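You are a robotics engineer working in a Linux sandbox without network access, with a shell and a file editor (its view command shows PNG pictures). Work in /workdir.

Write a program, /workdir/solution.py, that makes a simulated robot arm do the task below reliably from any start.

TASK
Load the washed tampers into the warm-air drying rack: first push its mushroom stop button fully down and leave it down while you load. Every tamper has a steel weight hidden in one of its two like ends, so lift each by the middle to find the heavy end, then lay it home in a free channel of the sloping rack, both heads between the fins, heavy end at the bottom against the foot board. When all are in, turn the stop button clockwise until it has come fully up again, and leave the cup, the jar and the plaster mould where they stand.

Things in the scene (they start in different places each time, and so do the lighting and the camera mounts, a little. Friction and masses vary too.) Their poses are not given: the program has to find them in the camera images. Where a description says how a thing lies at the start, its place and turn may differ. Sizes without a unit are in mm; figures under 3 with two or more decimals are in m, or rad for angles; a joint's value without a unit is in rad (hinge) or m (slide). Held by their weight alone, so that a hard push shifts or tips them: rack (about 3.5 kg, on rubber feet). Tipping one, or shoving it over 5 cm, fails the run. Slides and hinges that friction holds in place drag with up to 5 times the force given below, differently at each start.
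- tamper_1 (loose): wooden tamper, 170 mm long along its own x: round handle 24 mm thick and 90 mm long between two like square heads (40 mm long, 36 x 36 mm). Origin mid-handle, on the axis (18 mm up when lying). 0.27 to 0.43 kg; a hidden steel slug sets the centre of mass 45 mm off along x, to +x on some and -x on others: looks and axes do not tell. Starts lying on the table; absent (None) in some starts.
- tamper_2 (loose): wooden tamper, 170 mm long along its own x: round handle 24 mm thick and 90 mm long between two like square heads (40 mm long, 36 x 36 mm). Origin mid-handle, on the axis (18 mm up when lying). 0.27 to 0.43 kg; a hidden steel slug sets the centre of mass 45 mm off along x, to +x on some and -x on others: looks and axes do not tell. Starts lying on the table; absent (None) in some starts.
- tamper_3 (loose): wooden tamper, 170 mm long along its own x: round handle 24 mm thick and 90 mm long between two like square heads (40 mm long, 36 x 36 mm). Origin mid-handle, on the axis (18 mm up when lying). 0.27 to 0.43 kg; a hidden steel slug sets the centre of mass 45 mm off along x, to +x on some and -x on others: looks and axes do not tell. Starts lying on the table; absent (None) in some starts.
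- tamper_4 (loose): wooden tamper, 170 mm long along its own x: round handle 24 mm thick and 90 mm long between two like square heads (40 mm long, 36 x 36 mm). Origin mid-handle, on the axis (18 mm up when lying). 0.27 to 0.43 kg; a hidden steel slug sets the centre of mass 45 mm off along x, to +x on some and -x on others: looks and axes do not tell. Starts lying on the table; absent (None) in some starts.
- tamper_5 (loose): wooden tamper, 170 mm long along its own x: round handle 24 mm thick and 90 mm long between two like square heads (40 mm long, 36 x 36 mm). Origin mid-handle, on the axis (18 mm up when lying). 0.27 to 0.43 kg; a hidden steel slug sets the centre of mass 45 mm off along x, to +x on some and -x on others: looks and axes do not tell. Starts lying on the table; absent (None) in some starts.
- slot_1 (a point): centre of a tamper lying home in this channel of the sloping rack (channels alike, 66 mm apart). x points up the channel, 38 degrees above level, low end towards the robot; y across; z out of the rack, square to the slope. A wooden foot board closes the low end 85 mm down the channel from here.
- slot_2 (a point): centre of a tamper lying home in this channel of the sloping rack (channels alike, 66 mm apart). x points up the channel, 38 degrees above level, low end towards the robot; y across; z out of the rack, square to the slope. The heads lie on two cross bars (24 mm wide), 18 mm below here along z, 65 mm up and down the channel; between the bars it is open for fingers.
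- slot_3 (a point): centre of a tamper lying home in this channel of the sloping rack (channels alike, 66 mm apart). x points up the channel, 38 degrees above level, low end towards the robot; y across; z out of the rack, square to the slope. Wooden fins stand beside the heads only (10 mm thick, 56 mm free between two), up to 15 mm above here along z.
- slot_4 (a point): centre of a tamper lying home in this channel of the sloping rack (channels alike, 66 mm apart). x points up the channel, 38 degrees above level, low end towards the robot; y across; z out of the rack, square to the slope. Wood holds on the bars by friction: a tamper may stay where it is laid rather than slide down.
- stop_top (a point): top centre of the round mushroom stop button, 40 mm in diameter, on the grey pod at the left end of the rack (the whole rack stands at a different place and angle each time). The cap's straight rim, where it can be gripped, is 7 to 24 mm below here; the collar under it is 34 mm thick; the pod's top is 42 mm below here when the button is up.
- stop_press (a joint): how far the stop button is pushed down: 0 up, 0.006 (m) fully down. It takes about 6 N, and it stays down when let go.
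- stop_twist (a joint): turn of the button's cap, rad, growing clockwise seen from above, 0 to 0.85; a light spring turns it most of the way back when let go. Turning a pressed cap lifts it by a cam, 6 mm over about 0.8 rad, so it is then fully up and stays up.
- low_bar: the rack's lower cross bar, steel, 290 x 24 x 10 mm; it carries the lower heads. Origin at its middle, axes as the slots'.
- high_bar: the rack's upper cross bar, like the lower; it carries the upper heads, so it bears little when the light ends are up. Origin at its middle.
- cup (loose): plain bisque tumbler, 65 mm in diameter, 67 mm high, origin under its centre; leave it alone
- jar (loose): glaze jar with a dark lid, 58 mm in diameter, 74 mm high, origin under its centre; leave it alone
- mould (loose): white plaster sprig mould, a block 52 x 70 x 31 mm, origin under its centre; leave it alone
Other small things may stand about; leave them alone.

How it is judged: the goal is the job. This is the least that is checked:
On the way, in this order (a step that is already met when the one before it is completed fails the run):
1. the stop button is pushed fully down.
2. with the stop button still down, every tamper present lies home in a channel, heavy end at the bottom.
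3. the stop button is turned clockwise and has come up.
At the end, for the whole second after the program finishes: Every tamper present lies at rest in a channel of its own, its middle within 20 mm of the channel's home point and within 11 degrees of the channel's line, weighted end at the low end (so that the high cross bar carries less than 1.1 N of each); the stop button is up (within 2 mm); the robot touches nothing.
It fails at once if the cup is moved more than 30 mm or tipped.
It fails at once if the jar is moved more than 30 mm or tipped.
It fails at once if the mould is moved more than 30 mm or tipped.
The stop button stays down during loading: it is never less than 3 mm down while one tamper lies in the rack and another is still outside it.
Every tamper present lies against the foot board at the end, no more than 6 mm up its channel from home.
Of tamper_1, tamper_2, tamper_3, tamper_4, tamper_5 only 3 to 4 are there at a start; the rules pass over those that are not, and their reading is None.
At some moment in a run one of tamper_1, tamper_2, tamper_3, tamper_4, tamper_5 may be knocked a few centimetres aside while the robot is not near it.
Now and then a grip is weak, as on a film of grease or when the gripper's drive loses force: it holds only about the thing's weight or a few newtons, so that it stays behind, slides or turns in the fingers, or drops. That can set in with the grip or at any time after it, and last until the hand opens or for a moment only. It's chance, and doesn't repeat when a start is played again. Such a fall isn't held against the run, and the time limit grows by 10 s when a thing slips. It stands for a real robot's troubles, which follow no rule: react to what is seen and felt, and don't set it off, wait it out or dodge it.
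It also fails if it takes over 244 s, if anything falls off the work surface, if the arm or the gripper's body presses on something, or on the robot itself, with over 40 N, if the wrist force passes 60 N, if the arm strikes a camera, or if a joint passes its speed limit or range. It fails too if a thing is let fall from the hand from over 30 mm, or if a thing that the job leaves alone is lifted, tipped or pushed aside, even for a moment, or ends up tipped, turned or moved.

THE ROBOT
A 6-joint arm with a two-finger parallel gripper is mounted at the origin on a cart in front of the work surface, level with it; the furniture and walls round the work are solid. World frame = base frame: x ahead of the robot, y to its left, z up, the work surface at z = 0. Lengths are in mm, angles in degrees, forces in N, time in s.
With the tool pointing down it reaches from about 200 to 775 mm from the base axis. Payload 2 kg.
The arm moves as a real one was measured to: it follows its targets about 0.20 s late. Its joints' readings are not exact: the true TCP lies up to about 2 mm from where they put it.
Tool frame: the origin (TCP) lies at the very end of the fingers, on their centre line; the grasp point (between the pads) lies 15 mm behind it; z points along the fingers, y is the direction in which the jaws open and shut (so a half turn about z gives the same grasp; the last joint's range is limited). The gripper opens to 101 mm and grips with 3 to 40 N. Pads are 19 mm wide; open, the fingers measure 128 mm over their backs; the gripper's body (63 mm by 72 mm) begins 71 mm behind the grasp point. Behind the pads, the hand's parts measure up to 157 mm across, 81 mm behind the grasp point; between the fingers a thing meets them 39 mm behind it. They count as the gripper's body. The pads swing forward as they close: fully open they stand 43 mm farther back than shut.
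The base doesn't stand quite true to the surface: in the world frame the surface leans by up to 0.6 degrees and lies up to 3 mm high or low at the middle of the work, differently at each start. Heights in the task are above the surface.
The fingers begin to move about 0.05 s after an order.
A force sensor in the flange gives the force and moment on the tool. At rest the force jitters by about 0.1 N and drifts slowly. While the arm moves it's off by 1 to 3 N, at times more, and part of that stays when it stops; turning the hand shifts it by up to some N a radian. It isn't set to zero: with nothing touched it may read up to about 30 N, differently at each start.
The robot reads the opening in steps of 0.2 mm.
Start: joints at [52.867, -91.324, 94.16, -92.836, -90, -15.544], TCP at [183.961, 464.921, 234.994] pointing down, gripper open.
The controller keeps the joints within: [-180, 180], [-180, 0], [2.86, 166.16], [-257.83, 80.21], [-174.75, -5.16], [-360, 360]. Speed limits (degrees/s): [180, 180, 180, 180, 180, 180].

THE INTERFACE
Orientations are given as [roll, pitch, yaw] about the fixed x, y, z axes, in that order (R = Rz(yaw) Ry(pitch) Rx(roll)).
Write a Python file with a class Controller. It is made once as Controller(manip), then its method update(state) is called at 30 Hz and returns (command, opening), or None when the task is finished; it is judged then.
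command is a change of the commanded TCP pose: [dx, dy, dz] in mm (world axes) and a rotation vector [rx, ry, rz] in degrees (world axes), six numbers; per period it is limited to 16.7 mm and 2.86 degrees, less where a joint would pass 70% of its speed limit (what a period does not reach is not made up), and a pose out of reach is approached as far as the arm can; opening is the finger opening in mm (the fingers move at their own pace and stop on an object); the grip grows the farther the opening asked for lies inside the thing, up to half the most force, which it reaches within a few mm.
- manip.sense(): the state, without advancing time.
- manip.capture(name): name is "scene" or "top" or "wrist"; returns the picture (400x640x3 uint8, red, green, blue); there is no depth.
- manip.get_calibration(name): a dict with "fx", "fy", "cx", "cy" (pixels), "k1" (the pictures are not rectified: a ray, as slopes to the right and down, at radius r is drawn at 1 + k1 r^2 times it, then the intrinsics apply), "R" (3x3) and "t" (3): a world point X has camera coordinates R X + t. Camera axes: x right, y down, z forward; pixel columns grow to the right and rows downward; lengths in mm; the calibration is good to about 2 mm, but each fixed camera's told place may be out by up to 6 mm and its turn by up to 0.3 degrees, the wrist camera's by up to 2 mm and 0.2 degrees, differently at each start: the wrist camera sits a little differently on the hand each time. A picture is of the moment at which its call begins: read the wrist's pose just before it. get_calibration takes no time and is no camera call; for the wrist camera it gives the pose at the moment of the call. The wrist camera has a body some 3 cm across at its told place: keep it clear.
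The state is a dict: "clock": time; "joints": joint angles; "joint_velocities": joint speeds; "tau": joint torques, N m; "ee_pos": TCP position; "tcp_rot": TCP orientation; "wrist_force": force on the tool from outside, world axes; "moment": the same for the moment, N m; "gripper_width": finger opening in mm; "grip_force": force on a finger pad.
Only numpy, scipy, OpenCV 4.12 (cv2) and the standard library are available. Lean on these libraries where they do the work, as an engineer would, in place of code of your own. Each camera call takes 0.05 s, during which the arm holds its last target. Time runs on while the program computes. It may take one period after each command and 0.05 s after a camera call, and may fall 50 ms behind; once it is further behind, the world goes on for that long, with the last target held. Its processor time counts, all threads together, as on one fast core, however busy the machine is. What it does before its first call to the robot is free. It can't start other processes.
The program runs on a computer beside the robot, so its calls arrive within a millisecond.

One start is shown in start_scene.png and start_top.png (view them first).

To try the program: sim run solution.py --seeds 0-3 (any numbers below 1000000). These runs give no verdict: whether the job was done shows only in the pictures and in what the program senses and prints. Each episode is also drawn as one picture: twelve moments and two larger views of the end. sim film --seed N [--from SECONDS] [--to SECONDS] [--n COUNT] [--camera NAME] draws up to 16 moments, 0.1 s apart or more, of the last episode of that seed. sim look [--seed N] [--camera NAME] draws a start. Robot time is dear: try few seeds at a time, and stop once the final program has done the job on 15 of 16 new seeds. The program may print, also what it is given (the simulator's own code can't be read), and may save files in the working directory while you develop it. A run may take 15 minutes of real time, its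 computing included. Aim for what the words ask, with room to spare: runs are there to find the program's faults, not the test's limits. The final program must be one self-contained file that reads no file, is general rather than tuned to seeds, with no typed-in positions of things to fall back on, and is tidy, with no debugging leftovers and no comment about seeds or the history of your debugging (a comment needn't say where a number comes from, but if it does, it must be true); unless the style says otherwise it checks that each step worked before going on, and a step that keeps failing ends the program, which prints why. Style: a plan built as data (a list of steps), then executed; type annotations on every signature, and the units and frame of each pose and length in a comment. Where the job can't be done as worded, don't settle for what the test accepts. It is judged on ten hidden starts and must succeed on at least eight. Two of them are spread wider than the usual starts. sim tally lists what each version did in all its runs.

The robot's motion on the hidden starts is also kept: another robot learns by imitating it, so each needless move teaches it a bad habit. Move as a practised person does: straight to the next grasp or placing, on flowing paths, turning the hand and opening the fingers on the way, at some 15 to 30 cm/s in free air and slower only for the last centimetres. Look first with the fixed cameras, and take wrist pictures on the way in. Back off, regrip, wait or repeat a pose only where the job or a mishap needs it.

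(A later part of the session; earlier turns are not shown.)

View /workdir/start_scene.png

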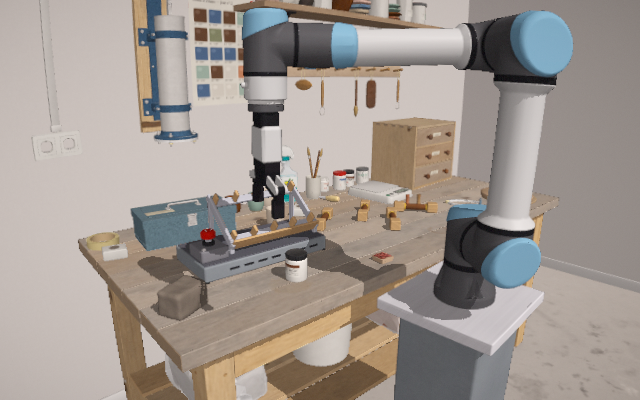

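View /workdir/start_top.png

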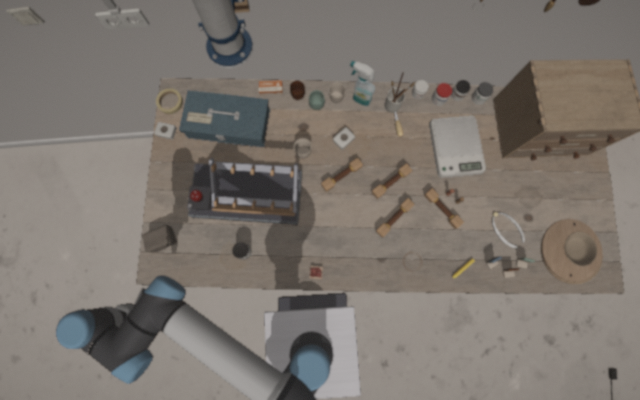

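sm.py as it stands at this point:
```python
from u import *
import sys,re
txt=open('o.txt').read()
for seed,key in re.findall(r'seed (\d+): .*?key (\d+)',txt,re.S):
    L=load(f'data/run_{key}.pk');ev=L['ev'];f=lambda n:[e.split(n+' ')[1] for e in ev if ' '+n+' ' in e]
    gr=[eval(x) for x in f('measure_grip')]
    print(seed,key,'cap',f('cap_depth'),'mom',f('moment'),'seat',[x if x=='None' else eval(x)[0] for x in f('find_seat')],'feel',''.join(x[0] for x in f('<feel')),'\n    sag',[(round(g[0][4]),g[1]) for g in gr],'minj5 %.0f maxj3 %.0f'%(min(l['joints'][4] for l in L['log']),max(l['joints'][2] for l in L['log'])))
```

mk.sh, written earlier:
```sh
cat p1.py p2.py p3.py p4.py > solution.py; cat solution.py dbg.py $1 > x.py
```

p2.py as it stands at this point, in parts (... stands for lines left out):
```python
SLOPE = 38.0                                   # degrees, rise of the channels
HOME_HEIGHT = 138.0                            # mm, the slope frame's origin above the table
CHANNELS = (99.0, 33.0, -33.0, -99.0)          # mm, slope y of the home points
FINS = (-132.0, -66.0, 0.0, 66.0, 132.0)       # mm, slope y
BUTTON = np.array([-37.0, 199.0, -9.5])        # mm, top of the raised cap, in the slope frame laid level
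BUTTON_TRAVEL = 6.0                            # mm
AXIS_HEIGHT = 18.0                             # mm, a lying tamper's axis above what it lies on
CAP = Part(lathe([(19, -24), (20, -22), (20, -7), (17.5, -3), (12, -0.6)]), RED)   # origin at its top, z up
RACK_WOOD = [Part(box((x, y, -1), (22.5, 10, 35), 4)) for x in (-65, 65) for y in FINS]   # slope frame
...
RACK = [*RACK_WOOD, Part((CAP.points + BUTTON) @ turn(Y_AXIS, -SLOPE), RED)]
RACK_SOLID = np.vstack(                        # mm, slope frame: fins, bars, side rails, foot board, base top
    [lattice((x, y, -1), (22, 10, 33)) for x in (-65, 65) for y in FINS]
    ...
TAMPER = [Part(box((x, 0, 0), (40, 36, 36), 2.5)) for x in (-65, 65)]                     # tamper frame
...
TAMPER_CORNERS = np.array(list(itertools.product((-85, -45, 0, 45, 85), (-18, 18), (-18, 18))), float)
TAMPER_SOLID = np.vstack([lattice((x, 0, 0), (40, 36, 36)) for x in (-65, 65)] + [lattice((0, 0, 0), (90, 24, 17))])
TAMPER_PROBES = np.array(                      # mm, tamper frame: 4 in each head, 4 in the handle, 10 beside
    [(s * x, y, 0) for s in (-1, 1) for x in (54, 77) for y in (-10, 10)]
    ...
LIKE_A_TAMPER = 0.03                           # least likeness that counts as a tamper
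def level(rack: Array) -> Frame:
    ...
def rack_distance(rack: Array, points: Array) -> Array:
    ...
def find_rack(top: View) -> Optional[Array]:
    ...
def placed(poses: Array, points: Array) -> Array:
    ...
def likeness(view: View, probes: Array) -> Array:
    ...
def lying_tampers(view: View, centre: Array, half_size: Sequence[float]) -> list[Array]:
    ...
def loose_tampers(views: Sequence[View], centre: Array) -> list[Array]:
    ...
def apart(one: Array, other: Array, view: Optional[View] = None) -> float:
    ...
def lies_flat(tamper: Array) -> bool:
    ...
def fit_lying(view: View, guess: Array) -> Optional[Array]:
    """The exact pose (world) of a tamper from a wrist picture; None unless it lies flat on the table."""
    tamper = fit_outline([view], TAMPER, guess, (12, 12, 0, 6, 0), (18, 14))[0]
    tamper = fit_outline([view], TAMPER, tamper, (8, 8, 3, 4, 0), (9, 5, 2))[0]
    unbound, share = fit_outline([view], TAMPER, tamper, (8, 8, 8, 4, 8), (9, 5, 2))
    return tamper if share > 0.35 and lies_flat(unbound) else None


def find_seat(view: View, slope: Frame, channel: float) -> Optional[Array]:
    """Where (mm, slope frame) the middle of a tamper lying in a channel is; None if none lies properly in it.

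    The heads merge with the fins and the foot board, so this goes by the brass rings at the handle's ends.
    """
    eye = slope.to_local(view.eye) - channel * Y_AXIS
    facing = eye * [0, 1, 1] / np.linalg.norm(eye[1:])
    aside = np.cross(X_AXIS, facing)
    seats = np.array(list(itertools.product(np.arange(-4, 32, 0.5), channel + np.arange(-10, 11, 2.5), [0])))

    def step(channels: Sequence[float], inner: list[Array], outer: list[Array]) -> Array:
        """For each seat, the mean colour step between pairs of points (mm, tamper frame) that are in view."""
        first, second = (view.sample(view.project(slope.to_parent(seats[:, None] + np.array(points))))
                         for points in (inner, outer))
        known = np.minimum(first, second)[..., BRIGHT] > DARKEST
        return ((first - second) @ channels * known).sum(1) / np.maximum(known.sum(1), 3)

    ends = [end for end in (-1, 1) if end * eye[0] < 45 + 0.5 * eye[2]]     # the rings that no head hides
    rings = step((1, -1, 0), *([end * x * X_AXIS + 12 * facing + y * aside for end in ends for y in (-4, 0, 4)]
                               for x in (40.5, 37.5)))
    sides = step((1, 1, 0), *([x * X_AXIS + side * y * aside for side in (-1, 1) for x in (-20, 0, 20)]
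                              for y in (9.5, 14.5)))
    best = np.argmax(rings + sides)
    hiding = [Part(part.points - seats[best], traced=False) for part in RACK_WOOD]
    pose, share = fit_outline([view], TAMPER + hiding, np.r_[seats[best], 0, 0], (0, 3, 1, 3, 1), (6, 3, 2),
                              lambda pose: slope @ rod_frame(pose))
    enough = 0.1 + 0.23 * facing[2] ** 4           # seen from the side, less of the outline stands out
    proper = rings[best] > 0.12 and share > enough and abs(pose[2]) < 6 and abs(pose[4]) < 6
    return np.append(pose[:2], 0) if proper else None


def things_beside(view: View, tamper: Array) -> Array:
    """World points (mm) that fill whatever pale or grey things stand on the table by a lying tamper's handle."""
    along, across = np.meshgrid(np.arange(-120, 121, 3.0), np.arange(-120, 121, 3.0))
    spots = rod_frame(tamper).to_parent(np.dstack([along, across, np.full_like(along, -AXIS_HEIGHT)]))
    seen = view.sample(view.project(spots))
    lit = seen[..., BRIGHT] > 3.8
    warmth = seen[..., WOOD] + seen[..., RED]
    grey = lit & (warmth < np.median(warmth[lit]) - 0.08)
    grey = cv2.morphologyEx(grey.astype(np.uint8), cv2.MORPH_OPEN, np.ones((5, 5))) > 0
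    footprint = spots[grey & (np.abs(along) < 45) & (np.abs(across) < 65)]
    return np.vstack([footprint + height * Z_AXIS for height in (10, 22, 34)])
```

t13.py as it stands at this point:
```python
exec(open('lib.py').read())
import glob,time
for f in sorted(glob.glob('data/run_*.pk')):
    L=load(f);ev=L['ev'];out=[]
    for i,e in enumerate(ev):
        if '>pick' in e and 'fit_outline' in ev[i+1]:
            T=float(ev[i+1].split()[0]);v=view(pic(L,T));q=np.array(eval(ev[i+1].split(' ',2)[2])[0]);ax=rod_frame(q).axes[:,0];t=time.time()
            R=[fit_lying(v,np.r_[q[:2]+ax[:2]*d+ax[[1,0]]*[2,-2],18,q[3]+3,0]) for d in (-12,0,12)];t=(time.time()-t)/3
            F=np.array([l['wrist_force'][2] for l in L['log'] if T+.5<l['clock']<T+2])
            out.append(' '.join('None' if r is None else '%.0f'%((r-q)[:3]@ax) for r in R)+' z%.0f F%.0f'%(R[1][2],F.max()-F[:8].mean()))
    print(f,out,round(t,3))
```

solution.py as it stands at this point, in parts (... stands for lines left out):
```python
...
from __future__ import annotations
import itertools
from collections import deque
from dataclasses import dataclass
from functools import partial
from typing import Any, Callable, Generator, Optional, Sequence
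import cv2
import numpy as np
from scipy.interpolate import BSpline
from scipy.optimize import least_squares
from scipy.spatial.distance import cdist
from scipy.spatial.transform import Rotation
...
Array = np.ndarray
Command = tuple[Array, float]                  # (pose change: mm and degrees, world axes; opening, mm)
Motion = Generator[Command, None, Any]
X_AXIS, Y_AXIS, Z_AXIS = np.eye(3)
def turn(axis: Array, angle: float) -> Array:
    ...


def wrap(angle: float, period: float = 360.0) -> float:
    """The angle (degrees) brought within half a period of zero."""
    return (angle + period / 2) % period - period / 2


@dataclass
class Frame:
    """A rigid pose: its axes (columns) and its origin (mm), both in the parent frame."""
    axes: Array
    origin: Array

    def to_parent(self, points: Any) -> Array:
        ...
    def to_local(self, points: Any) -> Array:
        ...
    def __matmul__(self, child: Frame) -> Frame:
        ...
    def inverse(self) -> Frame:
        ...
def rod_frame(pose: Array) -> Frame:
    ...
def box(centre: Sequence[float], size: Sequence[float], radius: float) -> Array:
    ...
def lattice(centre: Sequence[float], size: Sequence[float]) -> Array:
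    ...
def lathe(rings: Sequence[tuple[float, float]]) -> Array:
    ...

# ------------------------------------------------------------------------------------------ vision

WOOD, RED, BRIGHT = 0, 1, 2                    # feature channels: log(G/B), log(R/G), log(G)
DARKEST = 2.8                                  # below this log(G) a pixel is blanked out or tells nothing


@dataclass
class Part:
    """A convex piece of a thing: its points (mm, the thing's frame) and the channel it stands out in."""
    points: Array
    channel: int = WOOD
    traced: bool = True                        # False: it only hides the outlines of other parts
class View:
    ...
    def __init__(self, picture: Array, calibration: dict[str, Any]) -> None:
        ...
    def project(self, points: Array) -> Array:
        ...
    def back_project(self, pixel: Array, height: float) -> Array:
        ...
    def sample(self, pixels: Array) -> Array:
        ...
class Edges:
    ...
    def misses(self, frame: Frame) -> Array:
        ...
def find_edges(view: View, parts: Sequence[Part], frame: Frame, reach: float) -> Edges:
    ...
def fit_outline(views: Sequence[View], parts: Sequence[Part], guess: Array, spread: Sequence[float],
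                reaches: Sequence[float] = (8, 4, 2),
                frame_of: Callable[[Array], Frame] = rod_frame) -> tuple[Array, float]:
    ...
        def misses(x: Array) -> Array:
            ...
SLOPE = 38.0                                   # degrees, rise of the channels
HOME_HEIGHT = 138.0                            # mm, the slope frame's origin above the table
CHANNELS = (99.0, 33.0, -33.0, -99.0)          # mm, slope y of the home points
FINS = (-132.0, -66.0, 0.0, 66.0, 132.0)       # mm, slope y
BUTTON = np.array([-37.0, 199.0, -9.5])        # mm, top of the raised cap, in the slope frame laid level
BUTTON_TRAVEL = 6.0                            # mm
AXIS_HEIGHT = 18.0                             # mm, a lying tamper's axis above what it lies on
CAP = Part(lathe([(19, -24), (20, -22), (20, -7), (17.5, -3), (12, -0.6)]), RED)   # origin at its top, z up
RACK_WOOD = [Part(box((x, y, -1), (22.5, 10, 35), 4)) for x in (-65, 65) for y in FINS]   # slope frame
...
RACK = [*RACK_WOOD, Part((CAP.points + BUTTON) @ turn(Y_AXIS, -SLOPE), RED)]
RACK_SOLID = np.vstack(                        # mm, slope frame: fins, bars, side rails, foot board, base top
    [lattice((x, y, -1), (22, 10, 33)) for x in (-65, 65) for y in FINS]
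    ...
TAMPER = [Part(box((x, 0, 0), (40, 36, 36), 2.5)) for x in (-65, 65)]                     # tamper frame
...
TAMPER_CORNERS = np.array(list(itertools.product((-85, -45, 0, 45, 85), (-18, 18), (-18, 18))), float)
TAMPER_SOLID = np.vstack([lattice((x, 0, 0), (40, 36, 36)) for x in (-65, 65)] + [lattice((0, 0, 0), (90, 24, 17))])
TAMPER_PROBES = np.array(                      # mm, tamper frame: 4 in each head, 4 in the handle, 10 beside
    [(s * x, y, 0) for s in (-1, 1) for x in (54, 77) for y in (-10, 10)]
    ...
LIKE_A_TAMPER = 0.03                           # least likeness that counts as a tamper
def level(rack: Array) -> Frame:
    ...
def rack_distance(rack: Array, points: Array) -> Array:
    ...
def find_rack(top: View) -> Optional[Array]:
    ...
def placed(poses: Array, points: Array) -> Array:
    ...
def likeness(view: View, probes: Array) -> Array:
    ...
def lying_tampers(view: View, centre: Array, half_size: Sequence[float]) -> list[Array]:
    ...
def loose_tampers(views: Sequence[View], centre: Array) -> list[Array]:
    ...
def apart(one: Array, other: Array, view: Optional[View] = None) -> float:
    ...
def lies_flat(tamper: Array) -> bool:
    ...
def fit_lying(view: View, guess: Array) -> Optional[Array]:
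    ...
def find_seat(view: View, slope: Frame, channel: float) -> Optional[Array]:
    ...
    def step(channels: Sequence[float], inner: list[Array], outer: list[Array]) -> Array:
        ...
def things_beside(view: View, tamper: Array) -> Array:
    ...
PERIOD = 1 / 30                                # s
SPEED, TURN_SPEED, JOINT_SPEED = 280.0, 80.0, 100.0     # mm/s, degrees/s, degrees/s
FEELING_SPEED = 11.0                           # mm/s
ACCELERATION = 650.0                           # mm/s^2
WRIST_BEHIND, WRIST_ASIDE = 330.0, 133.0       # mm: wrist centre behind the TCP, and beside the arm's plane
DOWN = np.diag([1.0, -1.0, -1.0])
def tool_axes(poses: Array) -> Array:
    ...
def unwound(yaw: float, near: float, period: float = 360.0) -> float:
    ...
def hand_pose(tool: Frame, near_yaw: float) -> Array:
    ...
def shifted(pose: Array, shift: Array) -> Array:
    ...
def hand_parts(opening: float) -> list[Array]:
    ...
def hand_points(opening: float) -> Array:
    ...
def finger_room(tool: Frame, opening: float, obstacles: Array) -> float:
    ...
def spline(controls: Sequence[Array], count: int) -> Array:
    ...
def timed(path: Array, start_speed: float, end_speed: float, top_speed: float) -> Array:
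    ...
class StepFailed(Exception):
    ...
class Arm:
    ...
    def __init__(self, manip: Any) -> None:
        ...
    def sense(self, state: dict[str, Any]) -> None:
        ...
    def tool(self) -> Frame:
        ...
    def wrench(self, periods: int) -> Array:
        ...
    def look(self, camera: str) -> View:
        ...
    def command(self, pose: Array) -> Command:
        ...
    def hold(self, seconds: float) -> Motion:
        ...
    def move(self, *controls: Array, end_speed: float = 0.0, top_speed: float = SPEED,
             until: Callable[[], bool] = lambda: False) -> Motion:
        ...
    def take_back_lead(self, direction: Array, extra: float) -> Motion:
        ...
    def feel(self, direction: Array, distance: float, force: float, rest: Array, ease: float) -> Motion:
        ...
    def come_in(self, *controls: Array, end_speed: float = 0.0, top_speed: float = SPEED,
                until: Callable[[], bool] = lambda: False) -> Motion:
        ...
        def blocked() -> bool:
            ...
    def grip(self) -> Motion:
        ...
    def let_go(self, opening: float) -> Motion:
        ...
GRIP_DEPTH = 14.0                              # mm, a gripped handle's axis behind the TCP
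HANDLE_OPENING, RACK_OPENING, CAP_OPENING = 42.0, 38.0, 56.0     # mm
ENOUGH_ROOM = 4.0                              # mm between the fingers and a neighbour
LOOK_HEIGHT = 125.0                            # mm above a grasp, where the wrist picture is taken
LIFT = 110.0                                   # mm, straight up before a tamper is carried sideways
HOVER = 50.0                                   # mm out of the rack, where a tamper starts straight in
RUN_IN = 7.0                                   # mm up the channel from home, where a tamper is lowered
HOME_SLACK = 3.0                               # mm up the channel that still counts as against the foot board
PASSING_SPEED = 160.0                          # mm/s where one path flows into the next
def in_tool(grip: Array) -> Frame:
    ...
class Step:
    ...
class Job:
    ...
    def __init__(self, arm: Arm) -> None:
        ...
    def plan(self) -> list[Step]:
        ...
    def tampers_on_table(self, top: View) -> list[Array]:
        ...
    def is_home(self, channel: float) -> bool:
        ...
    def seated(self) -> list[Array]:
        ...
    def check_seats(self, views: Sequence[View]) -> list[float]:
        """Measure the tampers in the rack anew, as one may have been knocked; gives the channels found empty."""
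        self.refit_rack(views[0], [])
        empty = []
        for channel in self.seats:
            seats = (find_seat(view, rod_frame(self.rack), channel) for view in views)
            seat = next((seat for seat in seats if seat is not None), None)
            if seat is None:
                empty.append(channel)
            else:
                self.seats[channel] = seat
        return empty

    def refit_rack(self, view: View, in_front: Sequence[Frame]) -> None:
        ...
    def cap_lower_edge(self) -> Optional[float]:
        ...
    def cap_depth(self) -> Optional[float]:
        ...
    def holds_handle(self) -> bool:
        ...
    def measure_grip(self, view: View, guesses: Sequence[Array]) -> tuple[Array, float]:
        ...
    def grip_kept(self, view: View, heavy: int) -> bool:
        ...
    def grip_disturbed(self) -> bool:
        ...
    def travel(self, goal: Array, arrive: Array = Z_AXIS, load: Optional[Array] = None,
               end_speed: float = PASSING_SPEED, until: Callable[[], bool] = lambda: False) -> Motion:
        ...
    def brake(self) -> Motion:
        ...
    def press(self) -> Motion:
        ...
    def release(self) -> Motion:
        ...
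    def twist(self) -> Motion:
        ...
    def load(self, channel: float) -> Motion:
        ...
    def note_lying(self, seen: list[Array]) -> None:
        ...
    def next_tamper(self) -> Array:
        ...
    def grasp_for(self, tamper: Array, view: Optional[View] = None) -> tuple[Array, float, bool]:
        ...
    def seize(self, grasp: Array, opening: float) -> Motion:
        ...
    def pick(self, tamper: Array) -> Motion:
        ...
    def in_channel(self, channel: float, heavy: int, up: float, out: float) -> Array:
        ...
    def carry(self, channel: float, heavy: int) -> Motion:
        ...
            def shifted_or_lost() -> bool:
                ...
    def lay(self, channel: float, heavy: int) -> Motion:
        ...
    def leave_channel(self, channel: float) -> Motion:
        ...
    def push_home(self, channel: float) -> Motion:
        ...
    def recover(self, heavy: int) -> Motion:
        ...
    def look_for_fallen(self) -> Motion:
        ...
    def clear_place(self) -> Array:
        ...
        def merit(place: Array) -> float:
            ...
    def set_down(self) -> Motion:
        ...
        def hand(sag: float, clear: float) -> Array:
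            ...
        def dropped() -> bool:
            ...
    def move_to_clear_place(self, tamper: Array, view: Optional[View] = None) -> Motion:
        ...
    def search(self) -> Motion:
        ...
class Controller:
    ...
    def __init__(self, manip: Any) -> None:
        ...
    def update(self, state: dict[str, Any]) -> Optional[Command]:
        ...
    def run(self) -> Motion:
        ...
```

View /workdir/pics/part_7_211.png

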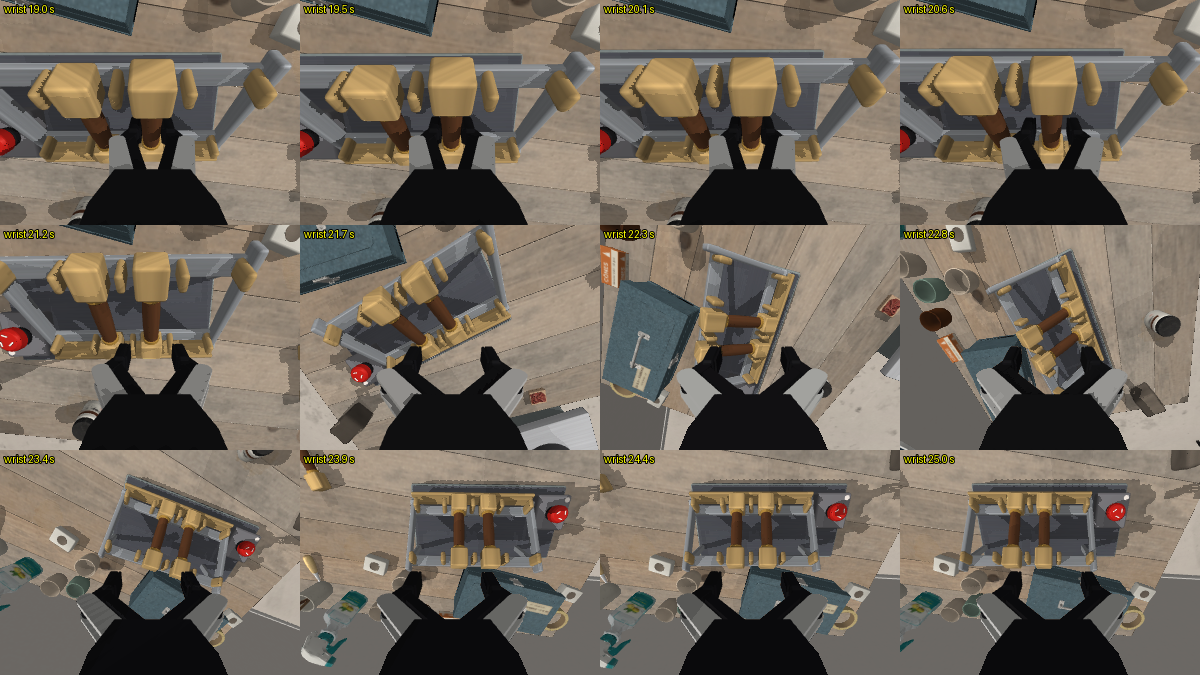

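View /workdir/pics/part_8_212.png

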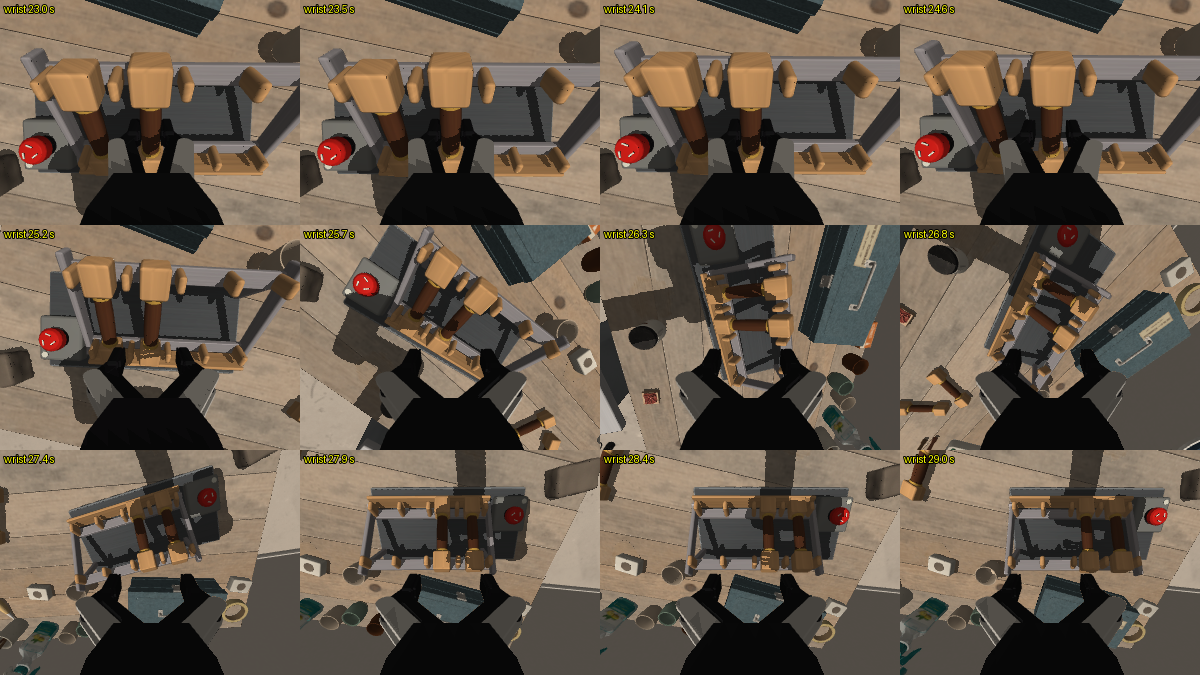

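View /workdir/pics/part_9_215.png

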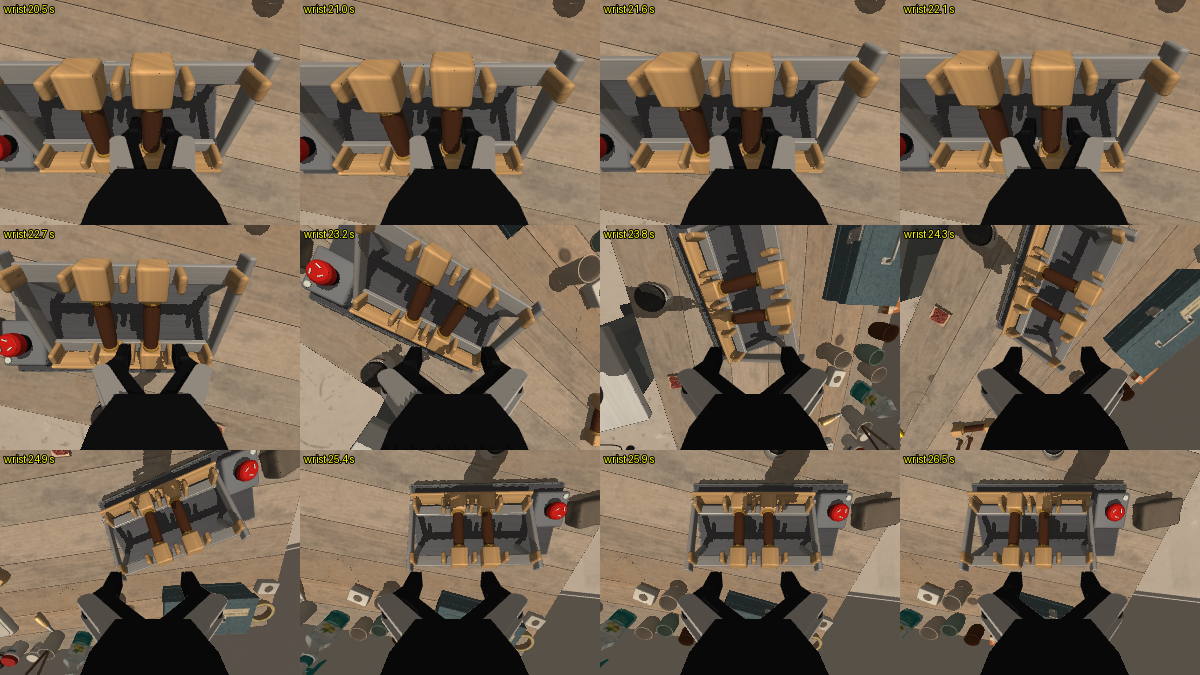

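```bash
cd /workdir; sim run x.py --seeds 211,212,215 | tee o.txt | grep -v peaks; cat lib.py; python3 sm.py
```

```text
seed 211: ran (41.83 s, 0.58 s of it while the program computed)
  printed:
    key 3622
    21.0 s, load channel 3: a tamper does not lie properly in its channel
    all tampers are loaded and the stop button is up
seed 212: ran (50.18 s)
  printed:
    key 7061
    all tampers are loaded and the stop button is up
seed 215: ran (44.94 s, 0.82 s of it while the program computed)
  printed:
    key 1806
    22.5 s, load channel 3: a tamper does not lie properly in its channel
    all tampers are loaded and the stop button is up
seed 211 drawn, picture: /workdir/pics/film_71_211.png
seed 212 drawn, picture: /workdir/pics/film_71_212.png
seed 215 drawn, picture: /workdir/pics/film_71_215.png
3 run
from u import *
exec(open('solution.py').read())
class M:
    def __init__(s,p): s.p=p
    def sense(s): return s.p[2]
    def capture(s,n): return s.p[0]
    def get_calibration(s,n): return s.p[1]
def draw(v,im,parts,fr,k):
    for p in parts:
        h=cv2.convexHull((v.project(fr.to_parent(p.points))*k+(k-1)/2).astype('float32'))
        cv2.polylines(im,[np.round(h*8).astype('int32')],True,(0,255,0),1,cv2.LINE_AA,3)
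def pic(L,t,n='wrist'): return min((p for p in L['pics'] if p[3]==n),key=lambda p:abs(p[2]['clock']-t))
def view(p): return Arm(M(p)).look(p[3])
211 3622 cap ['7.15', '-0.10'] mom ['133', '157', '148'] seat [-1.0, 'None', 1.5, -0.5, -0.5, 0.0, -0.5, 0.0] feel TTTTTT 
    sag [(0, 0.79), (0, 0.85), (30, 0.89), (30, 0.81), (2, 0.79), (2, 0.87)] minj5 -91 maxj3 125
212 7061 cap ['7.36', '0.37'] mom ['-156', '143', '-154', '136'] seat [0.5, -1.0, -0.5, 0.5, 0.5, 0.0, -1.0, -0.5, -1.0, -0.5] feel TTTTTTTT 
    sag [(-11, 0.8), (-11, 0.78), (1, 0.78), (2, 0.88), (-5, 0.81), (-4, 0.79), (1, 0.83), (0, 0.85)] minj5 -95 maxj3 131
215 1806 cap ['8.00', '0.38'] mom ['169', '179', '168'] seat [-1.0, 'None', -0.5, -0.5, -0.5, 0.0, -0.5, 0.0] feel TTTTTT 
    sag [(2, 0.83), (3, 0.85), (19, 0.89), (20, 0.8), (1, 0.77), (1, 0.83)] minj5 -92 maxj3 141
```

```bash
cd /workdir; cat > t18.py <<'E'
exec(open('lib.py').read())
import glob,re
src=open('p2.py').read();src=src[src.index('def find_seat'):src.index('def things_beside')]
exec(src.replace("    return np.append(pose[:2], 0) if proper else None","    return dict(locals())").replace('def find_seat','def fs'))
I=[];rows=[]
for f in sorted(glob.glob('data/run_*.pk')):
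    L=load(f);ev=L['ev'];done=set()
    for i,e in enumerate(ev):
        if ' find_seat' in e:
            t=float(e.split()[0])
            if t in done: continue
            done.add(t)
            rk=np.array(eval([x for x in ev[:i] if '38.0]' in x][-1].split(' ',2)[2])[0])
            p=pic(L,t);v=view(p);out=[]
            for ch in CHANNELS:
                d=fs(v,rod_frame(rk),ch);b=d['best']
                out.append('%s r%.2f s%.2f sh%.2f/%.2f x%.0f'%('Y' if d['proper'] else '-',d['rings'][b],d['sides'][b],d['share'],d['enough'],d['pose'][0]))
            print(f[9:-3],t,'eye',d['slope'].to_local(v.eye).round(),' | '.join(out))
            if any('None' in x and x.startswith(e.split()[0]+' find_seat') for x in ev) and ('3622' in f or '1806' in f):
                im=cv2.resize(p[0][...,::-1]*(v.features[...,2:]>0),None,fx=1.5,fy=1.5);I.append(im)
cv2.imwrite('m2.png',np.hstack(I))
E
python3 t18.py
```

View /workdir/m2.png

```text
1061 13.1 eye [142. 100. 145.] Y r0.16 s0.46 sh0.86/0.33 x-2 | - r0.01 s0.00 sh0.00/0.26 x28 | - r0.00 s0.02 sh0.03/0.17 x26 | - r0.01 s0.04 sh0.23/0.13 x-4
1061 21.5 eye [ 97.  34. 181.] Y r0.26 s0.54 sh0.74/0.28 x-1 | Y r0.23 s0.48 sh0.78/0.33 x-0 | - r0.02 s0.00 sh0.01/0.28 x16 | - r0.00 s0.15 sh0.22/0.20 x14
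1061 32.2 eye [149.  27. 316.] Y r0.15 s0.30 sh0.74/0.31 x-2 | Y r0.16 s0.31 sh0.68/0.33 x-2 | - r0.01 s0.01 sh0.00/0.31 x0 | - r0.01 s0.02 sh0.14/0.27 x16
1061 41.4 eye [-77. -34. 192.] Y r0.21 s0.31 sh0.70/0.21 x0 | Y r0.24 s0.32 sh0.73/0.28 x0 | Y r0.23 s0.48 sh0.80/0.33 x0 | - r0.02 s0.10 sh0.17/0.29 x32
1061 44.0 eye [149.  26. 315.] Y r0.14 s0.31 sh0.70/0.31 x-2 | Y r0.15 s0.34 sh0.69/0.33 x-2 | Y r0.15 s0.41 sh0.66/0.31 x-2 | - r0.00 s0.01 sh0.15/0.27 x20
1061 46.5 eye [154. -38. 312.] Y r0.13 s0.33 sh0.74/0.26 x0 | Y r0.14 s0.32 sh0.61/0.31 x0 | Y r0.15 s0.31 sh0.79/0.33 x0 | - r0.01 s0.02 sh0.00/0.31 x10
1061 53.4 eye [149.  26. 316.] Y r0.14 s0.31 sh0.78/0.31 x-2 | Y r0.16 s0.34 sh0.77/0.33 x-2 | Y r0.16 s0.42 sh0.63/0.31 x-2 | - r0.00 s0.01 sh0.13/0.27 x21
1061 55.8 eye [154. -38. 312.] Y r0.14 s0.33 sh0.75/0.26 x1 | Y r0.14 s0.33 sh0.67/0.31 x0 | Y r0.15 s0.30 sh0.80/0.33 x0 | - r0.00 s0.02 sh0.00/0.31 x11
1061 62.7 eye [149.  26. 316.] Y r0.14 s0.31 sh0.74/0.31 x-2 | Y r0.16 s0.34 sh0.74/0.33 x-2 | Y r0.15 s0.41 sh0.61/0.31 x-2 | - r0.00 s0.01 sh0.14/0.27 x22
1633 12.9 eye [148. 102. 138.] Y r0.21 s0.60 sh0.79/0.33 x-0 | - r0.01 s0.00 sh0.01/0.25 x24 | - r0.05 s0.01 sh0.11/0.16 x-4 | - r0.10 s0.01 sh0.00/0.12 x14
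1633 21.7 eye [102.  36. 182.] Y r0.44 s0.60 sh0.59/0.28 x-2 | Y r0.35 s0.61 sh0.65/0.33 x-1 | - r0.07 s0.00 sh0.00/0.28 x18 | - r-0.00 s0.15 sh0.22/0.20 x17
1633 24.7 eye [ 93. 101. 190.] Y r0.37 s0.60 sh0.68/0.33 x-1 | Y r0.43 s0.55 sh0.55/0.28 x-1 | - r0.01 s0.04 sh0.02/0.20 x25 | - r0.00 s0.16 sh0.32/0.15 x16
1633 33.6 eye [ 87. -30. 188.] Y r0.39 s0.56 sh0.58/0.21 x-0 | Y r0.44 s0.60 sh0.48/0.29 x-0 | Y r0.34 s0.59 sh0.79/0.33 x0 | - r0.05 s0.05 sh0.22/0.28 x11
1633 36.8 eye [ 95. 101. 192.] Y r0.39 s0.61 sh0.58/0.33 x-1 | Y r0.44 s0.57 sh0.63/0.28 x-1 | Y r0.36 s0.54 sh0.78/0.20 x0 | - r0.00 s0.15 sh0.25/0.15 x18
1633 46.7 eye [ -63. -103.  201.] Y r0.40 s0.49 sh0.58/0.16 x1 | Y r0.44 s0.66 sh0.74/0.21 x0 | Y r0.49 s0.69 sh0.65/0.28 x0 | Y r0.35 s0.42 sh0.69/0.33 x-0
1806 13.5 eye [ 97.  35. 182.] - r0.04 s0.01 sh0.00/0.28 x14 | Y r0.33 s0.60 sh0.73/0.33 x-1 | - r0.05 s0.00 sh0.00/0.28 x14 | - r-0.00 s0.16 sh0.23/0.20 x13
1806 22.5 eye [136. -31. 148.] - r0.03 s-0.00 sh0.00/0.17 x26 | - r0.00 s0.59 sh0.70/0.26 x-1 | Y r0.26 s0.60 sh0.79/0.33 x-0 | - r0.02 s0.09 sh0.20/0.26 x28
1806 26.5 eye [156.  37. 311.] - r0.01 s0.01 sh0.00/0.31 x8 | Y r0.23 s0.57 sh0.63/0.33 x-2 | Y r0.22 s0.53 sh0.61/0.31 x-1 | - r0.01 s0.04 sh0.15/0.26 x32
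1806 38.4 eye [ 91. -97. 183.] - r0.00 s0.03 sh0.03/0.15 x32 | Y r0.33 s0.57 sh0.75/0.20 x0 | Y r0.35 s0.62 sh0.71/0.28 x-0 | Y r0.30 s0.60 sh0.66/0.33 x0
1896 13.3 eye [105. 102. 179.] Y r0.28 s0.46 sh0.87/0.33 x-1 | - r0.02 s-0.00 sh0.00/0.27 x-4 | - r0.00 s0.03 sh0.01/0.19 x30 | - r0.00 s0.14 sh0.21/0.15 x22
1896 22.8 eye [-74.  30. 195.] Y r0.41 s0.37 sh0.69/0.28 x1 | Y r0.33 s0.47 sh0.82/0.33 x0 | - r0.02 s0.02 sh0.00/0.29 x15 | - r-0.01 s0.06 sh0.11/0.21 x-1
1896 33.5 eye [ 88. -30. 187.] Y r0.30 s0.47 sh0.75/0.21 x-0 | Y r0.32 s0.44 sh0.67/0.29 x-1 | Y r0.27 s0.47 sh0.75/0.33 x0 | - r0.00 s0.05 sh0.14/0.28 x18
1896 42.7 eye [ -65. -102.  199.] Y r0.35 s0.46 sh0.54/0.16 x0 | Y r0.35 s0.31 sh0.65/0.21 x0 | Y r0.40 s0.41 sh0.72/0.28 x0 | Y r0.32 s0.34 sh0.71/0.33 x0
2162 13.3 eye [-82.  32. 191.] - r-0.00 s0.13 sh0.04/0.28 x8 | Y r0.40 s0.54 sh0.78/0.33 x1 | - r0.02 s0.04 sh0.00/0.29 x0 | - r0.00 s0.11 sh0.21/0.21 x-2
2162 23.3 eye [ 91. -32. 184.] - r0.02 s0.01 sh0.03/0.20 x10 | Y r0.40 s0.63 sh0.67/0.28 x-1 | Y r0.30 s0.63 sh0.75/0.33 x0 | - r0.02 s0.06 sh0.18/0.28 x20
2162 33.7 eye [ 77. -97. 176.] - r0.00 s0.05 sh0.03/0.15 x25 | Y r0.37 s0.62 sh0.67/0.20 x-0 | Y r0.41 s0.66 sh0.56/0.28 x-1 | - r0.03 s0.01 sh0.00/0.33 x12
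2162 36.1 eye [261.  41. 222.] - r0.03 s0.01 sh0.11/0.30 x0 | Y r0.13 s0.56 sh0.55/0.33 x1 | Y r0.15 s0.52 sh0.64/0.29 x2 | - r0.02 s0.11 sh0.13/0.22 x32
2162 50.0 eye [261.  41. 222.] - r0.04 s0.00 sh0.12/0.30 x0 | Y r0.15 s0.55 sh0.56/0.33 x2 | Y r0.15 s0.51 sh0.56/0.29 x1 | - r0.02 s0.10 sh0.15/0.22 x32
2162 54.1 eye [ 94.  34. 191.] - r0.03 s0.01 sh0.06/0.29 x13 | Y r0.34 s0.67 sh0.71/0.33 x-1 | Y r0.39 s0.65 sh0.62/0.28 x-2 | - r0.02 s0.15 sh0.25/0.20 x12
2162 62.6 eye [ 92. -97. 182.] - r0.03 s0.00 sh0.00/0.15 x28 | Y r0.35 s0.60 sh0.67/0.20 x-0 | Y r0.40 s0.64 sh0.61/0.28 x-1 | Y r0.26 s0.65 sh0.79/0.33 x0
2683 13.5 eye [-72.  32. 195.] - r0.03 s0.04 sh0.00/0.28 x8 | Y r0.35 s0.45 sh0.66/0.33 x0 | - r-0.00 s0.02 sh0.00/0.29 x29 | - r0.11 s0.11 sh0.00/0.21 x20
2683 21.9 eye [-74. -34. 194.] - r0.00 s0.07 sh0.00/0.21 x22 | Y r0.45 s0.59 sh0.82/0.28 x0 | Y r0.34 s0.45 sh0.64/0.33 x0 | - r0.02 s0.12 sh0.00/0.29 x16
2683 31.4 eye [140. -47. 321.] - r0.01 s0.00 sh0.01/0.26 x16 | Y r0.23 s0.49 sh0.71/0.30 x-2 | Y r0.22 s0.52 sh0.68/0.33 x-1 | - r0.01 s0.00 sh0.00/0.32 x0
2683 47.2 eye [ -78. -100.  189.] - r-0.00 s0.09 sh0.00/0.15 x24 | Y r0.37 s0.71 sh0.78/0.20 x0 | Y r0.44 s0.48 sh0.65/0.28 x0 | Y r0.29 s0.41 sh0.63/0.33 x-0
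3622 12.9 eye [ 91.  35. 187.] - r0.06 s0.00 sh0.00/0.28 x11 | Y r0.28 s0.57 sh0.72/0.33 x-1 | - r0.07 s-0.00 sh0.00/0.28 x11 | - r0.00 s0.20 sh0.25/0.20 x11
3622 21.0 eye [156. -31. 121.] - r0.03 s0.06 sh0.12/0.15 x-2 | - r0.00 s0.56 sh0.35/0.24 x8 | Y r0.15 s0.55 sh0.63/0.33 x1 | - r0.03 s0.07 sh0.12/0.23 x12
3622 24.9 eye [156.  37. 310.] - r0.02 s0.00 sh0.00/0.31 x7 | Y r0.19 s0.48 sh0.65/0.33 x-2 | Y r0.19 s0.50 sh0.83/0.31 x-2 | - r-0.00 s0.09 sh0.13/0.26 x32
3622 35.4 eye [ 96. -97. 181.] - r0.03 s0.01 sh0.00/0.15 x4 | Y r0.27 s0.57 sh0.60/0.20 x0 | Y r0.29 s0.56 sh0.79/0.28 x-0 | Y r0.21 s0.56 sh0.86/0.33 x0
3865 14.6 eye [105.  36. 175.] - r0.08 s0.00 sh0.05/0.28 x20 | Y r0.30 s0.64 sh0.81/0.33 x-1 | - r0.07 s0.00 sh0.00/0.27 x20 | - r-0.00 s0.19 sh0.19/0.19 x18
3865 22.9 eye [-64. -36. 195.] - r0.05 s0.12 sh0.08/0.21 x19 | Y r0.35 s0.47 sh0.72/0.28 x0 | Y r0.32 s0.53 sh0.81/0.33 x0 | - r0.01 s0.08 sh0.20/0.29 x26
3865 33.1 eye [102. -96. 175.] - r0.03 s0.00 sh0.00/0.15 x4 | Y r0.30 s0.57 sh0.65/0.20 x0 | Y r0.33 s0.63 sh0.62/0.28 x-0 | Y r0.28 s0.63 sh0.71/0.33 x0
3943 13.1 eye [-68.  30. 192.] - r0.00 s0.10 sh0.02/0.28 x18 | Y r0.36 s0.57 sh0.95/0.33 x0 | - r0.02 s0.10 sh0.03/0.29 x30 | - r0.00 s0.07 sh0.23/0.21 x-0
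3943 22.2 eye [-21. -35. 206.] - r0.01 s0.11 sh0.08/0.21 x26 | Y r0.41 s0.51 sh0.70/0.29 x0 | Y r0.39 s0.56 sh0.78/0.33 x0 | - r0.00 s0.05 sh0.14/0.29 x22
3943 34.6 eye [   8. -101.  206.] - r-0.00 s0.07 sh0.09/0.16 x17 | Y r0.36 s0.41 sh0.64/0.21 x0 | Y r0.36 s0.48 sh0.72/0.29 x0 | Y r0.37 s0.39 sh0.78/0.33 x0
7061 13.9 eye [-57. 101. 199.] Y r0.37 s0.49 sh0.70/0.33 x0 | - r0.01 s0.09 sh0.00/0.28 x18 | - r0.02 s0.08 sh0.02/0.21 x26 | - r0.01 s0.11 sh0.24/0.16 x-4
7061 24.7 eye [ 92.  34. 178.] Y r0.42 s0.62 sh0.65/0.28 x-1 | Y r0.27 s0.56 sh0.72/0.33 x-0 | - r0.03 s0.00 sh0.02/0.28 x5 | - r-0.01 s0.19 sh0.24/0.20 x14
7061 34.0 eye [-76. -31. 190.] Y r0.43 s0.46 sh0.56/0.21 x0 | Y r0.32 s0.52 sh0.63/0.28 x0 | Y r0.34 s0.65 sh0.73/0.33 x0 | - r0.00 s0.14 sh0.15/0.28 x26
7061 43.6 eye [ 90. -98. 182.] Y r0.37 s0.52 sh0.41/0.15 x-1 | Y r0.32 s0.60 sh0.56/0.20 x-0 | Y r0.41 s0.62 sh0.56/0.28 x-1 | Y r0.27 s0.59 sh0.84/0.33 x-0
7921 13.3 eye [ 88.  35. 191.] - r0.01 s0.05 sh0.01/0.29 x31 | Y r0.33 s0.58 sh0.65/0.33 x-1 | - r0.03 s0.00 sh0.03/0.28 x8 | - r0.00 s0.20 sh0.21/0.20 x12
7921 21.9 eye [ 79. -31. 193.] - r0.00 s0.03 sh0.01/0.21 x29 | Y r0.34 s0.57 sh0.60/0.29 x-0 | Y r0.30 s0.58 sh0.75/0.33 x0 | - r0.01 s0.05 sh0.22/0.28 x14
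7921 30.6 eye [ 72. -98. 196.] - r0.00 s0.03 sh0.03/0.16 x22 | Y r0.34 s0.53 sh0.65/0.21 x-0 | Y r0.36 s0.57 sh0.54/0.29 x-1 | Y r0.26 s0.57 sh0.66/0.33 x0
8325 13.4 eye [-79.  97. 194.] Y r0.37 s0.59 sh0.65/0.33 x0 | - r0.01 s0.13 sh0.04/0.29 x28 | - r-0.00 s0.05 sh0.00/0.21 x22 | - r0.00 s0.08 sh0.11/0.16 x10
8325 22.7 eye [ 90.  36. 185.] Y r0.41 s0.64 sh0.72/0.28 x-1 | Y r0.34 s0.63 sh0.74/0.33 x-1 | - r0.02 s0.00 sh0.00/0.28 x-0 | - r0.01 s0.16 sh0.23/0.20 x13
8325 31.8 eye [-82. -35. 191.] Y r0.42 s0.58 sh0.82/0.20 x0 | Y r0.40 s0.48 sh0.60/0.28 x0 | Y r0.39 s0.53 sh0.71/0.33 x0 | - r0.00 s0.08 sh0.02/0.29 x9
8325 40.7 eye [ -77. -101.  192.] Y r0.39 s0.55 sh0.51/0.15 x0 | Y r0.40 s0.53 sh0.85/0.20 x0 | Y r0.41 s0.47 sh0.77/0.28 x0 | Y r0.37 s0.44 sh0.68/0.33 x-0
9227 13.1 eye [ 91. 102. 183.] Y r0.35 s0.55 sh0.69/0.33 x-0 | - r0.02 s0.00 sh0.02/0.28 x0 | - r0.01 s0.02 sh0.02/0.20 x24 | - r0.02 s0.15 sh0.29/0.15 x16
9227 22.3 eye [-80.  32. 189.] Y r0.44 s0.49 sh0.67/0.28 x0 | Y r0.37 s0.45 sh0.71/0.33 x0 | - r0.00 s0.07 sh0.00/0.28 x12 | - r0.19 s0.07 sh0.09/0.21 x18
9227 30.9 eye [-80. -35. 187.] Y r0.39 s0.53 sh0.76/0.20 x0 | Y r0.44 s0.51 sh0.77/0.28 x0 | Y r0.36 s0.33 sh0.66/0.33 x0 | - r0.01 s0.13 sh0.21/0.28 x20
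9227 39.8 eye [ -59. -100.  199.] Y r0.36 s0.50 sh0.60/0.16 x1 | Y r0.38 s0.54 sh0.75/0.21 x0 | Y r0.42 s0.49 sh0.70/0.29 x0 | Y r0.38 s0.41 sh0.74/0.33 x0
9285 13.8 eye [ 91. 103. 184.] Y r0.30 s0.46 sh0.80/0.33 x-1 | - r0.01 s0.00 sh0.02/0.28 x2 | - r-0.00 s0.02 sh0.03/0.20 x24 | - r0.01 s0.12 sh0.23/0.15 x16
9285 23.1 eye [-70.  33. 196.] Y r0.44 s0.36 sh0.62/0.29 x1 | Y r0.33 s0.40 sh0.72/0.33 x1 | - r0.01 s0.04 sh0.02/0.29 x17 | - r0.01 s0.04 sh0.07/0.21 x7
9285 33.3 eye [ 90. -31. 182.] Y r0.30 s0.40 sh0.47/0.20 x-1 | Y r0.35 s0.46 sh0.55/0.28 x-1 | Y r0.28 s0.47 sh0.79/0.33 x-0 | - r0.01 s0.03 sh0.19/0.28 x12
9285 43.0 eye [-78. -98. 190.] Y r0.32 s0.36 sh0.33/0.15 x1 | Y r0.33 s0.21 sh0.49/0.21 x1 | Y r0.39 s0.26 sh0.70/0.28 x0 | Y r0.30 s0.26 sh0.54/0.33 x0
```

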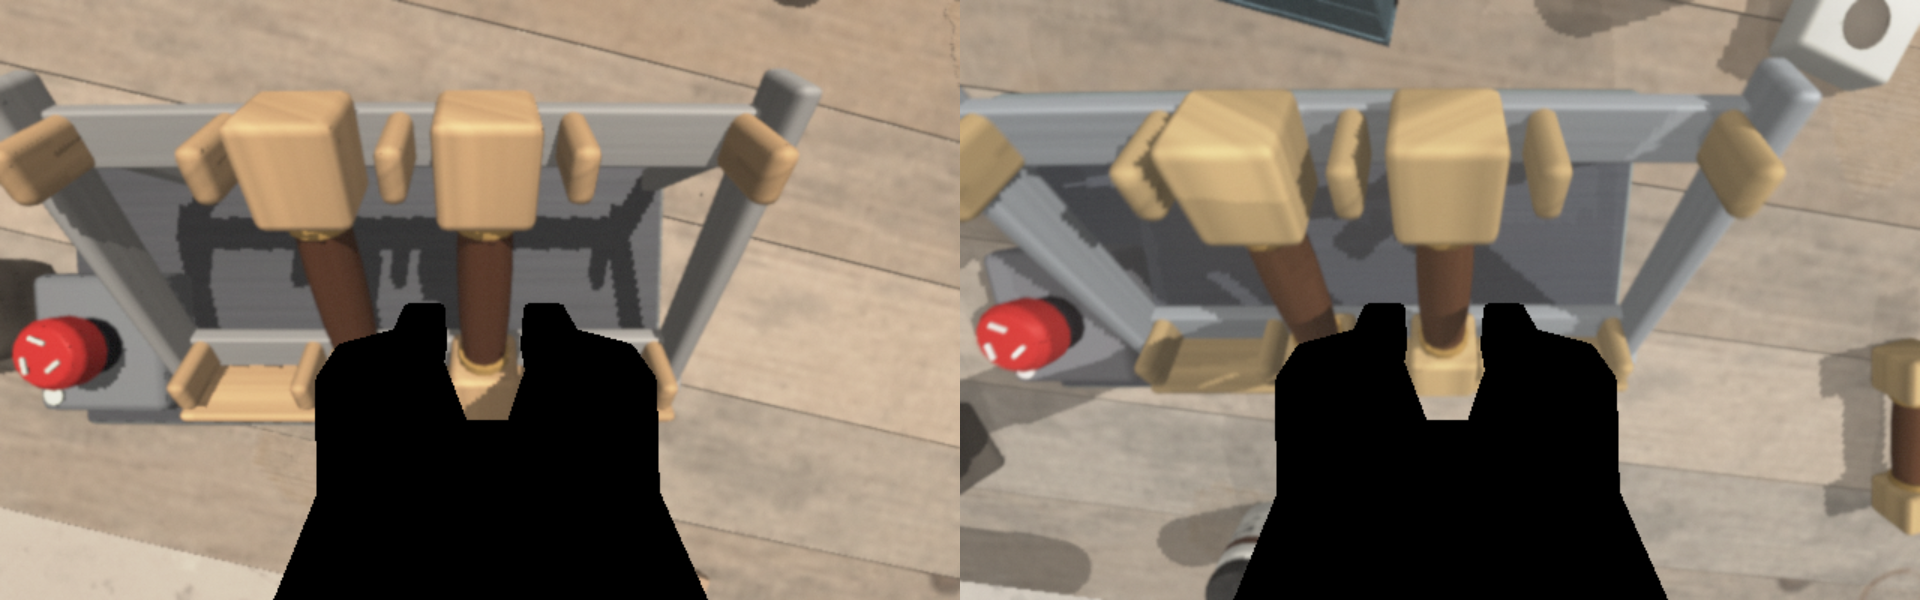

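```bash
cd /workdir; cp solution.py solution_v13.bak; python3 - <<'E'
exec(open('ed.py').read())
between('p2.py','def find_seat','def things_beside','''def find_seat(view: View, slope: Frame, channel: float, last: Array) -> Optional[Array]:
    """Where (mm, slope frame) the middle of a tamper lying in a channel is; None if none lies properly in it.

    The heads merge with the fins and the foot board, so this goes by the brass rings at the handle's ends.
    Where those are hidden, the tamper is taken to lie as far up the channel as it did `last` (mm, slope frame).
    """
    eye = slope.to_local(view.eye) - channel * Y_AXIS
    facing = eye * [0, 1, 1] / np.linalg.norm(eye[1:])
    aside = np.cross(X_AXIS, facing)
    ends = [end for end in (-1, 1) if end * eye[0] < 45 + 0.5 * eye[2]]     # the rings that no head hides
    at_rings = np.array([[end * x * X_AXIS + 12 * facing + y * aside for end in ends for y in (-4, 0, 4)]
                         for x in (40.5, 37.5)])                            # mm, tamper frame
    at_sides = np.array([[x * X_AXIS + side * y * aside for side in (-1, 1) for x in (-20, 0, 20)]
                         for y in (9.5, 14.5)])
    hidden = (view.sample(view.project(slope.to_parent(last + at_rings)))[..., BRIGHT] > DARKEST).all(0).sum() < 3
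    ups = [last[0]] if hidden else np.arange(-4, 32, 0.5)
    seats = np.array(list(itertools.product(ups, channel + np.arange(-10, 11, 2.5), [0])))

    def step(channels: Sequence[float], pairs: Array) -> Array:
        """For each seat, the mean colour step between pairs of points (mm, tamper frame) that are in view."""
        first, second = (view.sample(view.project(slope.to_parent(seats[:, None] + points))) for points in pairs)
        known = np.minimum(first, second)[..., BRIGHT] > DARKEST
        return ((first - second) @ channels * known).sum(1) / np.maximum(known.sum(1), 3)

    rings, sides = step((1, -1, 0), at_rings), step((1, 1, 0), at_sides)
    best = np.argmax(rings + sides)
    if rings[best] + sides[best] < 0.3 or (rings[best] < 0.09 and not hidden):
        return None
    hiding = [Part(part.points - seats[best], traced=False) for part in RACK_WOOD]
    pose, share = fit_outline([view], TAMPER + hiding, np.r_[seats[best], 0, 0], (0, 3, 1, 3, 1), (6, 3, 2),
                              lambda pose: slope @ rod_frame(pose))
    enough = 0.1 + 0.23 * facing[2] ** 4           # seen from the side, less of the outline stands out
    return np.append(pose[:2], 0) if share > enough and abs(pose[2]) < 6 and abs(pose[4]) < 6 else None


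''')
sub('p4.py',"""        for channel in self.seats:
            seats = (find_seat(view, rod_frame(self.rack), channel) for view in views)""","""        for channel, last in self.seats.items():
            seats = (find_seat(view, rod_frame(self.rack), channel, last) for view in views)""")
E
sh mk.sh; awk 'length>120' solution.py
cat > t19.py <<'E'
exec(open('lib.py').read())
import glob
new=find_seat
old={};exec(open('solution_v13.bak').read().replace('@dataclass','@dataclass',99),globals());old=find_seat
n=0
for f in sorted(glob.glob('data/run_*.pk')):
    L=load(f);ev=L['ev'];done=set()
    for i,e in enumerate(ev):
        if ' find_seat' in e:
            t=float(e.split()[0])
            if t in done: continue
            done.add(t)
            rk=np.array(eval([x for x in ev[:i] if '38.0]' in x][-1].split(' ',2)[2])[0])
            v=view(pic(L,t))
            for ch in CHANNELS:
                a=old(v,rod_frame(rk),ch);b=new(v,rod_frame(rk),ch,ch*Y_AXIS);n+=1
                if (a is None)!=(b is None) or (a is not None and abs(a-b).max()>.3): print(f,t,ch,a,b)
print(n)
E
python3 t19.py
```

```text
data/run_1806.pk 22.5 33.0 None [ 0.         34.08400298  0.        ]
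data/run_3622.pk 21.0 33.0 None [ 0.         35.04913474  0.        ]
252
```

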